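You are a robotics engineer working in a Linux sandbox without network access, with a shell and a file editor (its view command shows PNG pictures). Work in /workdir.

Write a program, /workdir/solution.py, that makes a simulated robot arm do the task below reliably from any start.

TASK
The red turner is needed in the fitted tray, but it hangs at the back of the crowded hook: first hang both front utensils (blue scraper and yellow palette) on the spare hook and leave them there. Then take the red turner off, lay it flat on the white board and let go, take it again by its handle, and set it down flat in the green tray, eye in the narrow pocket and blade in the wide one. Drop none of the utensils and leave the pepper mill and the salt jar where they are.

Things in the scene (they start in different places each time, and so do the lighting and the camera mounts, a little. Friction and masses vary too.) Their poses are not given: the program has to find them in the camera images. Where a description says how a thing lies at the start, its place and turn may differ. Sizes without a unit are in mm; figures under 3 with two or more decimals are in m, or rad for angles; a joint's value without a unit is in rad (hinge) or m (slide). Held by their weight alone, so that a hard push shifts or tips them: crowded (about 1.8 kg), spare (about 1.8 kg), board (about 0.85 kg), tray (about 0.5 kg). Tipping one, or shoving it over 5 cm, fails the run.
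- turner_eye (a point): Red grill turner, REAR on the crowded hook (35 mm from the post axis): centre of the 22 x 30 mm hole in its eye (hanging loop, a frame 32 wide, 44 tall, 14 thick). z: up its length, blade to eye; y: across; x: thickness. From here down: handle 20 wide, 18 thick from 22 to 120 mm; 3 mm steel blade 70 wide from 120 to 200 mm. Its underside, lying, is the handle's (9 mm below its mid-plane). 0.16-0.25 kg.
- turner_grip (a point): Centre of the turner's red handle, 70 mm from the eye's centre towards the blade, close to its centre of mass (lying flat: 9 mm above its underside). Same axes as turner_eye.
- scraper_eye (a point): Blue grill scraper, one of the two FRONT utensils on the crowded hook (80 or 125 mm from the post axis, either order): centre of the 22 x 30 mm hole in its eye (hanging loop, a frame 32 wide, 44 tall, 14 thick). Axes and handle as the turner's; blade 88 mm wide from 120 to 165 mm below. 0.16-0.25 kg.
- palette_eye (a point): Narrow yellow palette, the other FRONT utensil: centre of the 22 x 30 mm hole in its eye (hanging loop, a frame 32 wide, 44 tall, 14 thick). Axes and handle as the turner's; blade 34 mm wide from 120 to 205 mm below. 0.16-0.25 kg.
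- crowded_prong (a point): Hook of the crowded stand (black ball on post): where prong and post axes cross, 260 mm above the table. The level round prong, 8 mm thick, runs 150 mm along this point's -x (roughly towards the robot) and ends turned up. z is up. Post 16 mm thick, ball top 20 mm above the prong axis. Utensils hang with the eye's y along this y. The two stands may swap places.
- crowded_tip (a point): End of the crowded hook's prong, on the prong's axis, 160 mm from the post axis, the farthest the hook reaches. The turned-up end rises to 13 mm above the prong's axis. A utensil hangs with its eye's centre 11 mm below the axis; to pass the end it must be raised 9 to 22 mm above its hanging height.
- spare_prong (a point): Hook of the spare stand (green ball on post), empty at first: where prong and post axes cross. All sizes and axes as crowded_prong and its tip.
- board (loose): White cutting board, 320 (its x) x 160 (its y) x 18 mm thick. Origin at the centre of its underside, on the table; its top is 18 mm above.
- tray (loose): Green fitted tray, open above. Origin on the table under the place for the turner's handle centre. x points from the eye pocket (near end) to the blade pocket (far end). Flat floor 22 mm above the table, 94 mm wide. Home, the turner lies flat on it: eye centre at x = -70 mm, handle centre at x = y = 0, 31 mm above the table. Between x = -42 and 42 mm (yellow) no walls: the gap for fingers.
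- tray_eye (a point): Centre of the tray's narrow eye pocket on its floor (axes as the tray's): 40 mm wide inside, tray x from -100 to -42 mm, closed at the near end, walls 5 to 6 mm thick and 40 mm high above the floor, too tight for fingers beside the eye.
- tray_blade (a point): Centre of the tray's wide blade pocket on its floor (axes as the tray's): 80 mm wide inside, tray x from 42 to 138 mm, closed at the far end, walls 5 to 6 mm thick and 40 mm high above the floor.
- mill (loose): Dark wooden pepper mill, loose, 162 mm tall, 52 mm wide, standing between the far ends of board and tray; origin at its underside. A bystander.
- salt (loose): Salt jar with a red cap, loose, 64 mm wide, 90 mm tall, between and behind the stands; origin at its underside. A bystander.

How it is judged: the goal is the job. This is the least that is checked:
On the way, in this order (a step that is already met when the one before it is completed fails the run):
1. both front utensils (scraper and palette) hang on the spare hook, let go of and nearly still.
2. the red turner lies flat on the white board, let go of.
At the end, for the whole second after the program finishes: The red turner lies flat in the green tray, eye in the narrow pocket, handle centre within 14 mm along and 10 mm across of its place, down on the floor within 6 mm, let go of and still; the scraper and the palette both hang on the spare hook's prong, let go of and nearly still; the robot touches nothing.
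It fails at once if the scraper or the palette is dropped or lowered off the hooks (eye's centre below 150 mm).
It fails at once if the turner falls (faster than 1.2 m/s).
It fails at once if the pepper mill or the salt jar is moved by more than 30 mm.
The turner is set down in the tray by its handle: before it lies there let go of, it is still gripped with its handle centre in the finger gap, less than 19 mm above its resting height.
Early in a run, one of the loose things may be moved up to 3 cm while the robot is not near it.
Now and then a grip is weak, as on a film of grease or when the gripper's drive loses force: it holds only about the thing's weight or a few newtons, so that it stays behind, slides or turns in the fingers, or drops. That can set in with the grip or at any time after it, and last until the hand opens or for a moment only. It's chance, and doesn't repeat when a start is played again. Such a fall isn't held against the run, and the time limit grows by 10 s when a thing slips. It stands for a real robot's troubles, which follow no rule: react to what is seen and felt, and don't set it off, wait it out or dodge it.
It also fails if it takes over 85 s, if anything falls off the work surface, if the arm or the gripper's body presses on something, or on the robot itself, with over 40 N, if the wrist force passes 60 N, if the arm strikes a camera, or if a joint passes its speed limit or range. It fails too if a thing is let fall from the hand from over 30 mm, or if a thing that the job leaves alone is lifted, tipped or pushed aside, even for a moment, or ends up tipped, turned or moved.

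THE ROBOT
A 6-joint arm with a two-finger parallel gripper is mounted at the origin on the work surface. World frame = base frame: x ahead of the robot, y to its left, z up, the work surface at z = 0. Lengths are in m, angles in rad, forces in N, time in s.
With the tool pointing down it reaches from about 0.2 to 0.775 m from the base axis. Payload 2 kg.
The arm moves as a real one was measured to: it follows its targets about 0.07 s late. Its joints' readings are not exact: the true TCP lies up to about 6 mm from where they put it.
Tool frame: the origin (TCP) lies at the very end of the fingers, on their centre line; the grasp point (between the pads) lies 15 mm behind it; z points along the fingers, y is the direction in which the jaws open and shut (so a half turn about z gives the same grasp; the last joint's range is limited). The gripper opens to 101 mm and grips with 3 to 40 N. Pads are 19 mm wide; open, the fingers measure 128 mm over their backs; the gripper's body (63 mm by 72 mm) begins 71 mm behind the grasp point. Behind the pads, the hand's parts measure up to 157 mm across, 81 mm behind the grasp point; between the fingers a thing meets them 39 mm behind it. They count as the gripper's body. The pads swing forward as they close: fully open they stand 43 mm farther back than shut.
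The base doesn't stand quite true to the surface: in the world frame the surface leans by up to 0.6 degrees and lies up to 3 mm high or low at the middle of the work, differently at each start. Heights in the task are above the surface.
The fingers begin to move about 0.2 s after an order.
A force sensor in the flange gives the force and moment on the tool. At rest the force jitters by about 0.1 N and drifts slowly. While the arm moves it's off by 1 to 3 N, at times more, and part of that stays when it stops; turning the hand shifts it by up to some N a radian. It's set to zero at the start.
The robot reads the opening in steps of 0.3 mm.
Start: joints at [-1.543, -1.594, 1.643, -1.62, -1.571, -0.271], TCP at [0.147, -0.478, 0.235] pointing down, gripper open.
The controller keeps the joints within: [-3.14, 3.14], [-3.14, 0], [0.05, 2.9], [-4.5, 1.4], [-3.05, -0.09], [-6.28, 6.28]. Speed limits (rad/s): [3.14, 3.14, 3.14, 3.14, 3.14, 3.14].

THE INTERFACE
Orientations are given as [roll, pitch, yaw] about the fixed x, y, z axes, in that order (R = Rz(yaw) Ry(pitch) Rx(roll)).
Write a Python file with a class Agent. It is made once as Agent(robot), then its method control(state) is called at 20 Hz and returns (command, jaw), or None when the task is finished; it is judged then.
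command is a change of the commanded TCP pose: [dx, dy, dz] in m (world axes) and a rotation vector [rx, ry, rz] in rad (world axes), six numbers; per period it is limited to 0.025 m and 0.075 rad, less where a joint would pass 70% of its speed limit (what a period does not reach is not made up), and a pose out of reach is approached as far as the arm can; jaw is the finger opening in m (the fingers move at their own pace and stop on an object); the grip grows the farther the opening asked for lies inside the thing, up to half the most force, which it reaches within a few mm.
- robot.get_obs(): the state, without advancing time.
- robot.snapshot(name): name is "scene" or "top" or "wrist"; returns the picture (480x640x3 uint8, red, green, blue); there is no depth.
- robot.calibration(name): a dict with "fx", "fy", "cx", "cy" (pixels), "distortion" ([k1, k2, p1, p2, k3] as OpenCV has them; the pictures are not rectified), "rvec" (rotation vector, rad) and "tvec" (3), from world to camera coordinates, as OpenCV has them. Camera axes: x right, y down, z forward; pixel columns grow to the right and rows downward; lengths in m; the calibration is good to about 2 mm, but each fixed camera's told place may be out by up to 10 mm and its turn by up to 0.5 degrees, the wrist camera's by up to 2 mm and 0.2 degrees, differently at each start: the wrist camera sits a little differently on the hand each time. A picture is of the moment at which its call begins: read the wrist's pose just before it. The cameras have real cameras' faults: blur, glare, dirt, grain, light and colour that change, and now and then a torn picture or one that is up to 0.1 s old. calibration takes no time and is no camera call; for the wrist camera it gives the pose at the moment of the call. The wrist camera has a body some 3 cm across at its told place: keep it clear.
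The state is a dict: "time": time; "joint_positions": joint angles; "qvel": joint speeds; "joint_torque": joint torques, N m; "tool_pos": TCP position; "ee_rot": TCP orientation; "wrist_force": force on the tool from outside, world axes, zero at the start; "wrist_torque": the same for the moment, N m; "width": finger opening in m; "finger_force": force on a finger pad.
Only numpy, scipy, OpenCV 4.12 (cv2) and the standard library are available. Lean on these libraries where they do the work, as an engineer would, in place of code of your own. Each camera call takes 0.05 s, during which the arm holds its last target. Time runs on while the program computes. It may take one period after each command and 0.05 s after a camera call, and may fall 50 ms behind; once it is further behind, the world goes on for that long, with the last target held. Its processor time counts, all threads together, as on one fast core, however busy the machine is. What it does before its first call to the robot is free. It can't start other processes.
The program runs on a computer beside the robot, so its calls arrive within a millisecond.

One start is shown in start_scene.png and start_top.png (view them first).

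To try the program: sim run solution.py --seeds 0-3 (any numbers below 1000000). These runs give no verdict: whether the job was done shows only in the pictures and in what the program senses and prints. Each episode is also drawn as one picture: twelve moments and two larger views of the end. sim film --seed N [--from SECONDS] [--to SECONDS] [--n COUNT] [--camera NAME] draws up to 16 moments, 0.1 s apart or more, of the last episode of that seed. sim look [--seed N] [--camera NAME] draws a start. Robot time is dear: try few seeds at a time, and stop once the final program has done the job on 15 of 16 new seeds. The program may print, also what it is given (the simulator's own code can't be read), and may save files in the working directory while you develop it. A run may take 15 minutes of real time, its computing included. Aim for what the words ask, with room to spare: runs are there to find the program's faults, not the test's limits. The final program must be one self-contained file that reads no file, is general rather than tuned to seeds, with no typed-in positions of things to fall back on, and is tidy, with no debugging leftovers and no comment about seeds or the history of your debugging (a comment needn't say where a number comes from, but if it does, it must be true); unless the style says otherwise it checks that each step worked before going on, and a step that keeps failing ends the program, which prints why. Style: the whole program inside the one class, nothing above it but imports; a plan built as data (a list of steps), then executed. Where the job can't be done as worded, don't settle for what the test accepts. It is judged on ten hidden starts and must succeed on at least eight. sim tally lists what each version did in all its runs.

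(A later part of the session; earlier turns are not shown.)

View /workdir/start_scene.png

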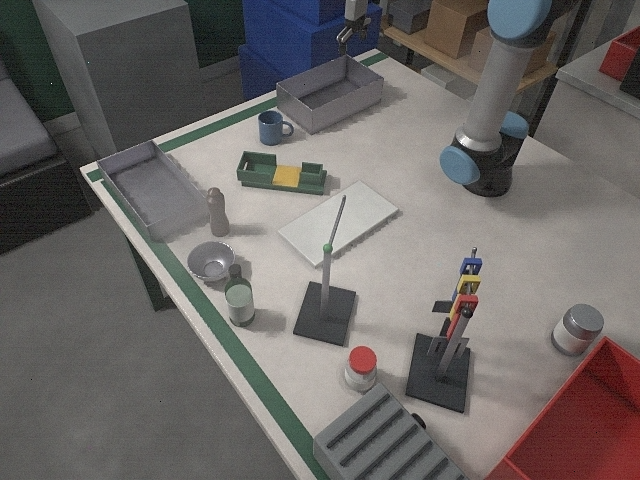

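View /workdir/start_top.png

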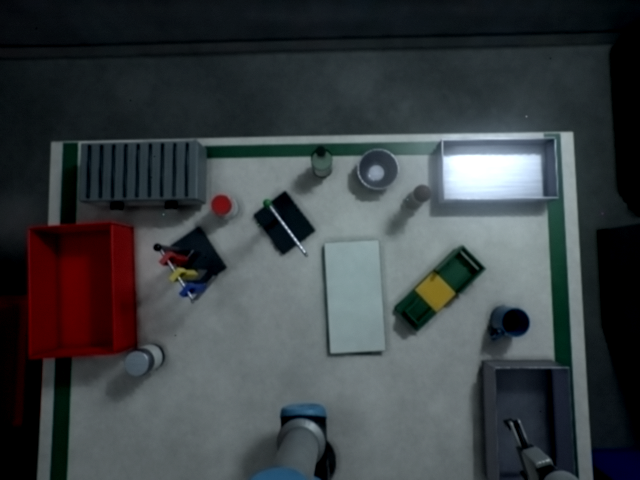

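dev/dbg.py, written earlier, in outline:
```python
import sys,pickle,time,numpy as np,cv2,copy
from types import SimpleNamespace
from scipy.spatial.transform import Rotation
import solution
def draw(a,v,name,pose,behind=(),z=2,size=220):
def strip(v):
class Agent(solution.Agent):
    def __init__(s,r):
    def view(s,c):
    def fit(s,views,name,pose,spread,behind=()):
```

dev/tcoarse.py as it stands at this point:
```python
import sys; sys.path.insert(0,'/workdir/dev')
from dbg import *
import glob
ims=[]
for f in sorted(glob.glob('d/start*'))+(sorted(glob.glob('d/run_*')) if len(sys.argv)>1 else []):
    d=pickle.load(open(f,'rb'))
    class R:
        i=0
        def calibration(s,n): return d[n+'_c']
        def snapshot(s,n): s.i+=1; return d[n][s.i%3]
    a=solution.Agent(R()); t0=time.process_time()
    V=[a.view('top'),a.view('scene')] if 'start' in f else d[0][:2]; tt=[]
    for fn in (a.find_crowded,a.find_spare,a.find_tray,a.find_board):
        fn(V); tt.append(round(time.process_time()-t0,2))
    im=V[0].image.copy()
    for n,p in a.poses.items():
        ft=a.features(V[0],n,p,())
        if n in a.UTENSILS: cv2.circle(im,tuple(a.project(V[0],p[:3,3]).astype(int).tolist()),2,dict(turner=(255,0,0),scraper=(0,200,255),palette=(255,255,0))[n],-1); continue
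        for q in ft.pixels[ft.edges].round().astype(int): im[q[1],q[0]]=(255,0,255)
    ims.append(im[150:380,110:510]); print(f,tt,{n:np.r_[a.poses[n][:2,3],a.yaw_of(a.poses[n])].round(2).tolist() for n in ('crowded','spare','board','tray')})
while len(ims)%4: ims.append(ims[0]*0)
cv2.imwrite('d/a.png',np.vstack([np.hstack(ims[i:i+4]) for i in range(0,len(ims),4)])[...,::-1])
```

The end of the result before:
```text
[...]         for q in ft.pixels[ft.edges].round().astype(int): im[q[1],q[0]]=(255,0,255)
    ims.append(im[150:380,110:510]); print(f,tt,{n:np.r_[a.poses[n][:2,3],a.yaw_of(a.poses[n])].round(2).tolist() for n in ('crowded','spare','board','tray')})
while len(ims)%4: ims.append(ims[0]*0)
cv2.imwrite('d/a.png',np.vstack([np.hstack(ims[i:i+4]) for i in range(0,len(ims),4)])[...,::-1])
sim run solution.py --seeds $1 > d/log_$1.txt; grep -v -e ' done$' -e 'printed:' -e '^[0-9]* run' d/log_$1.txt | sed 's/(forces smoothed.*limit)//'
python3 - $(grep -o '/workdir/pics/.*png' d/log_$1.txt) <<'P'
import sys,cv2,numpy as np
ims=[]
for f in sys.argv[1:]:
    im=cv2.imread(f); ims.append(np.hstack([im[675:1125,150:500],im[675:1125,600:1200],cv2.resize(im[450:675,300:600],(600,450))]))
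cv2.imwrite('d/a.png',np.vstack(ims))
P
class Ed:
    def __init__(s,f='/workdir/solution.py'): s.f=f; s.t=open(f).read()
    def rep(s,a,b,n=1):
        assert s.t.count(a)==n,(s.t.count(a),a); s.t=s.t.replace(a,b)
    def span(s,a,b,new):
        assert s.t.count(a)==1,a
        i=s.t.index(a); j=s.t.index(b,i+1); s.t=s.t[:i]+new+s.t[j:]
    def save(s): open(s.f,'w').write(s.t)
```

```bash
cd /workdir && cat > dev/t203.py <<'E'
import sys; sys.path.insert(0,'/workdir/dev')
from dbg import *
d=pickle.load(open('d/start_63250.pkl','rb'))
class R:
    i=0
    def calibration(s,n): return d[n+'_c']
    def snapshot(s,n): s.i+=1; return d[n][s.i%3]
a=solution.Agent(R())
V=[a.view('top'),a.view('scene')]
for c in ('red','blue','yellow','green'):
    for v in V:
        p=a.spots([v,v],c,0.268,0.007); print(c,a.peak(p).round(3),p.max().round(3))
cv2.imwrite('d/a.png',np.vstack([np.hstack([v.image for v in V]),np.hstack([d['top'][0],d['scene'][0]])])[...,::-1])
E
OMP_NUM_THREADS=1 python3 dev/t203.py
```

View /workdir/d/a.png

```text
red [0.676 0.208] 0.25
red [0.796 0.304] 0.097
blue [0.58  0.048] 0.166
blue [0.528 0.508] 0.017
yellow [0.532 0.024] 0.17
yellow [ 0.656 -0.212] 0.033
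green [0.564 0.424] 0.106
green [0.58  0.408] 0.072
```

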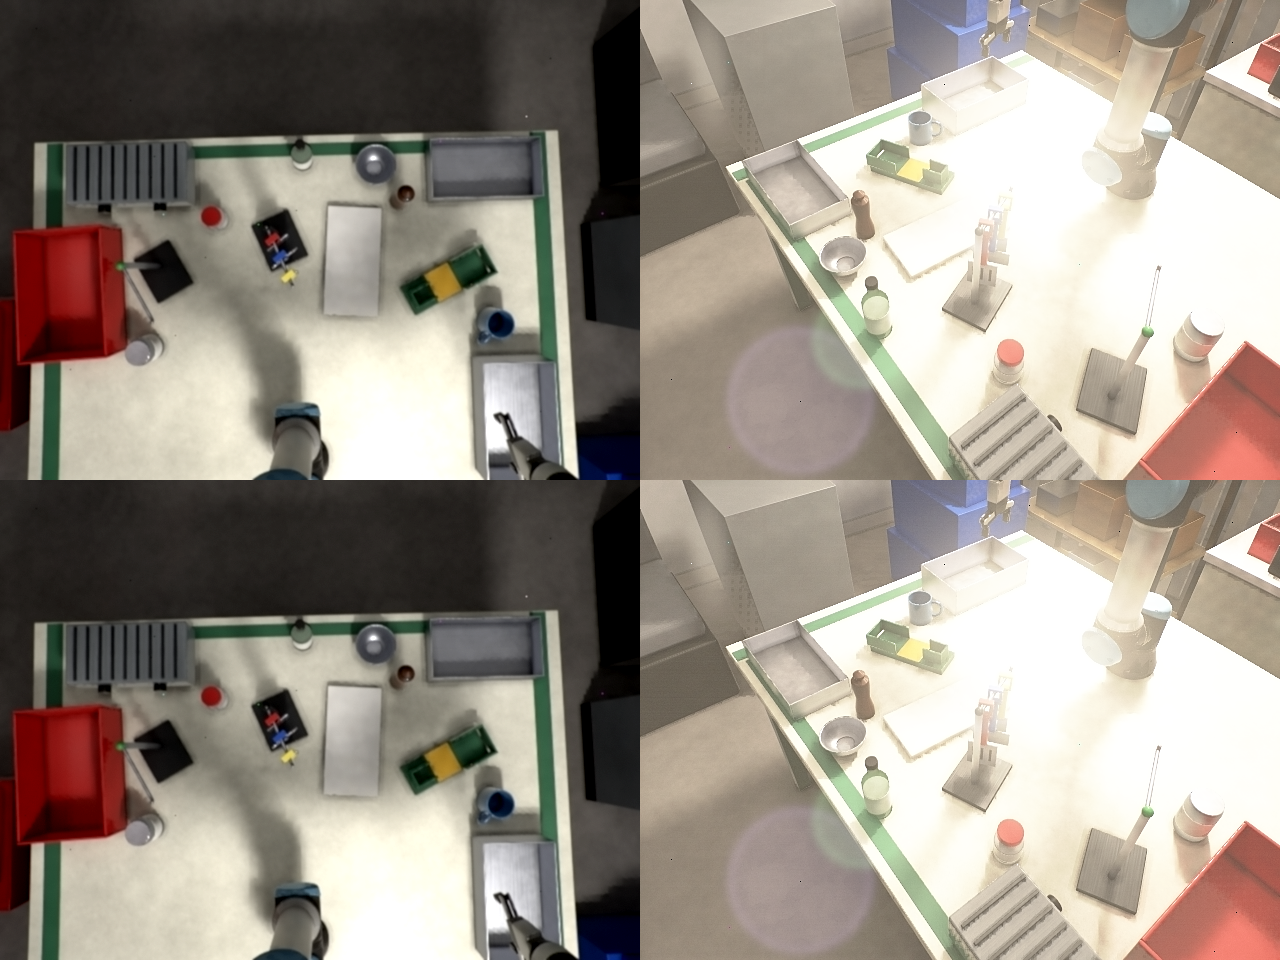

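```bash
cd /workdir && OMP_NUM_THREADS=1 python3 dev/tcoarse.py | cut -c1-260; cat > dev/tall.py <<'E'
import glob,pickle,cv2,numpy as np
for cam in ('top','scene'):
    ims=[cv2.resize(pickle.load(open(f,'rb'))[cam][0],(256,192),interpolation=cv2.INTER_AREA) for f in sorted(glob.glob('d/start*'))]
    cv2.imwrite(f'd/all_{cam}.png',np.vstack([np.hstack(ims[i:i+8]) for i in range(0,40,8)])[...,::-1])
E
python3 dev/tall.py
```

View /workdir/d/a.png

View /workdir/d/all_top.png

View /workdir/d/all_scene.png

```text
d/start_60519.pkl [0.13, 0.28, 0.32, 0.37] {'crowded': [0.69, 0.13, 0.56], 'spare': [0.57, 0.36, 0.64], 'board': [0.51, -0.09, -0.0], 'tray': [0.54, -0.38, -1.01]}
d/start_60530.pkl [0.08, 0.22, 0.26, 0.32] {'crowded': [0.67, 0.07, 0.44], 'spare': [0.51, 0.27, 0.56], 'board': [0.53, -0.18, -0.03], 'tray': [0.54, -0.42, -0.84]}
d/start_60891.pkl [0.08, 0.21, 0.25, 0.31] {'crowded': [0.66, 0.09, 0.39], 'spare': [0.56, 0.35, 0.54], 'board': [0.5, -0.12, -0.07], 'tray': [0.58, -0.37, -1.03]}
d/start_61214.pkl [0.1, 0.24, 0.28, 0.35] {'crowded': [0.51, 0.36, 0.59], 'spare': [0.68, 0.14, 0.42], 'board': [0.53, -0.11, 0.14], 'tray': [0.56, -0.4, -1.09]}
d/start_61278.pkl [0.08, 0.22, 0.26, 0.33] {'crowded': [0.53, 0.37, 0.65], 'spare': [0.65, 0.15, 0.68], 'board': [0.63, -0.16, 0.01], 'tray': [0.56, -0.44, -0.9]}
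d/start_61338.pkl [0.08, 0.22, 0.25, 0.31] {'crowded': [0.53, 0.26, 0.44], 'spare': [0.7, 0.14, 0.63], 'board': [0.53, -0.1, 0.03], 'tray': [0.56, -0.36, -0.99]}
d/start_61426.pkl [0.07, 0.2, 0.24, 0.3] {'crowded': [0.59, 0.28, 0.32], 'spare': [0.69, 0.12, 0.64], 'board': [0.5, -0.09, -0.12], 'tray': [0.5, -0.46, -1.18]}
d/start_61537.pkl [0.08, 0.2, 0.24, 0.3] {'crowded': [0.53, 0.3, 0.4], 'spare': [0.69, 0.08, 0.61], 'board': [0.53, -0.14, 0.01], 'tray': [0.5, -0.44, -0.84]}
d/start_61683.pkl [0.08, 0.22, 0.25, 0.32] {'crowded': [0.62, 0.32, 0.44], 'spare': [0.69, 0.12, 0.45], 'board': [0.49, -0.11, 0.05], 'tray': [0.5, -0.36, -0.9]}
d/start_62396.pkl [0.08, 0.21, 0.25, 0.32] {'crowded': [0.65, 0.13, 0.55], 'spare': [0.52, 0.3, 0.38], 'board': [0.51, -0.07, 0.01], 'tray': [0.52, -0.41, -0.97]}
d/start_62441.pkl [0.08, 0.23, 0.27, 0.33] {'crowded': [0.57, 0.34, 0.72], 'spare': [0.68, 0.08, 0.36], 'board': [0.57, -0.15, -0.11], 'tray': [0.5, -0.39, -0.95]}
d/start_62494.pkl [0.07, 0.2, 0.23, 0.29] {'crowded': [0.5, 0.37, 0.6], 'spare': [0.69, 0.1, 0.39], 'board': [0.58, -0.11, 0.06], 'tray': [0.55, -0.4, -0.84]}
d/start_62593.pkl [0.07, 0.2, 0.24, 0.29] {'crowded': [0.67, 0.11, 0.64], 'spare': [0.52, 0.32, 0.59], 'board': [0.61, -0.11, 0.07], 'tray': [0.5, -0.45, -1.03]}
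d/start_62637.pkl [0.08, 0.2, 0.24, 0.3] {'crowded': [0.6, 0.31, 0.46], 'spare': [0.64, 0.15, 0.39], 'board': [0.54, -0.11, 0.01], 'tray': [0.56, -0.38, -1.07]}
d/start_62654.pkl [0.08, 0.2, 0.24, 0.3] {'crowded': [0.54, 0.34, 0.52], 'spare': [0.66, 0.08, 0.55], 'board': [0.53, -0.12, -0.06], 'tray': [0.58, -0.4, -1.07]}
d/start_62762.pkl [0.08, 0.21, 0.24, 0.31] {'crowded': [0.63, 0.34, 0.42], 'spare': [0.68, 0.11, 0.62], 'board': [0.6, -0.12, -0.02], 'tray': [0.5, -0.43, -0.8]}
d/start_62773.pkl [0.09, 0.21, 0.25, 0.31] {'crowded': [0.7, 0.04, 0.22], 'spare': [0.59, 0.37, 0.42], 'board': [0.49, -0.16, -0.05], 'tray': [0.51, -0.41, -0.84]}
d/start_62922.pkl [0.08, 0.2, 0.24, 0.3] {'crowded': [0.69, 0.13, 0.63], 'spare': [0.55, 0.34, 0.48], 'board': [0.55, -0.16, -0.16], 'tray': [0.5, -0.44, -0.97]}
d/start_62936.pkl [0.08, 0.2, 0.24, 0.3] {'crowded': [0.69, 0.15, 0.65], 'spare': [0.55, 0.29, 0.59], 'board': [0.58, -0.1, 0.09], 'tray': [0.5, -0.35, -0.91]}
d/start_63101.pkl [0.08, 0.21, 0.25, 0.31] {'crowded': [0.57, 0.3, 0.38], 'spare': [0.65, 0.11, 0.62], 'board': [0.53, -0.1, -0.1], 'tray': [0.54, -0.35, -0.86]}
d/start_63134.pkl [0.08, 0.2, 0.24, 0.3] {'crowded': [0.71, 0.09, 0.52], 'spare': [0.58, 0.31, 0.44], 'board': [0.55, -0.14, 0.05], 'tray': [0.56, -0.41, -1.06]}
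d/start_63200.pkl [0.08, 0.2, 0.24, 0.3] {'crowded': [0.59, 0.38, 0.65], 'spare': [0.67, 0.1, 0.51], 'board': [0.56, -0.12, 0.14], 'tray': [0.59, -0.36, -1.05]}
Traceback (most recent call last):
  File "/workdir/dev/tcoarse.py", line 14, in <module>
    fn(V); tt.append(round(time.process_time()-t0,2))
    ~~^^^
  File "/workdir/solution.py", line 837, in find_crowded
    self.require(0.06 < np.linalg.norm(along) < 0.12, "no row of three utensils is seen")
    ~~~~~~~~~~~~^^^^^^^^^^^^^^^^^^^^^^^^^^^^^^^^^^^^^^^^^^^^^^^^^^^^^^^^^^^^^^^^^^^^^^^^^
  File "/workdir/solution.py", line 120, in require
    raise self.StepFailed(why)
solution.Agent.StepFailed: no row of three utensils is seen
```

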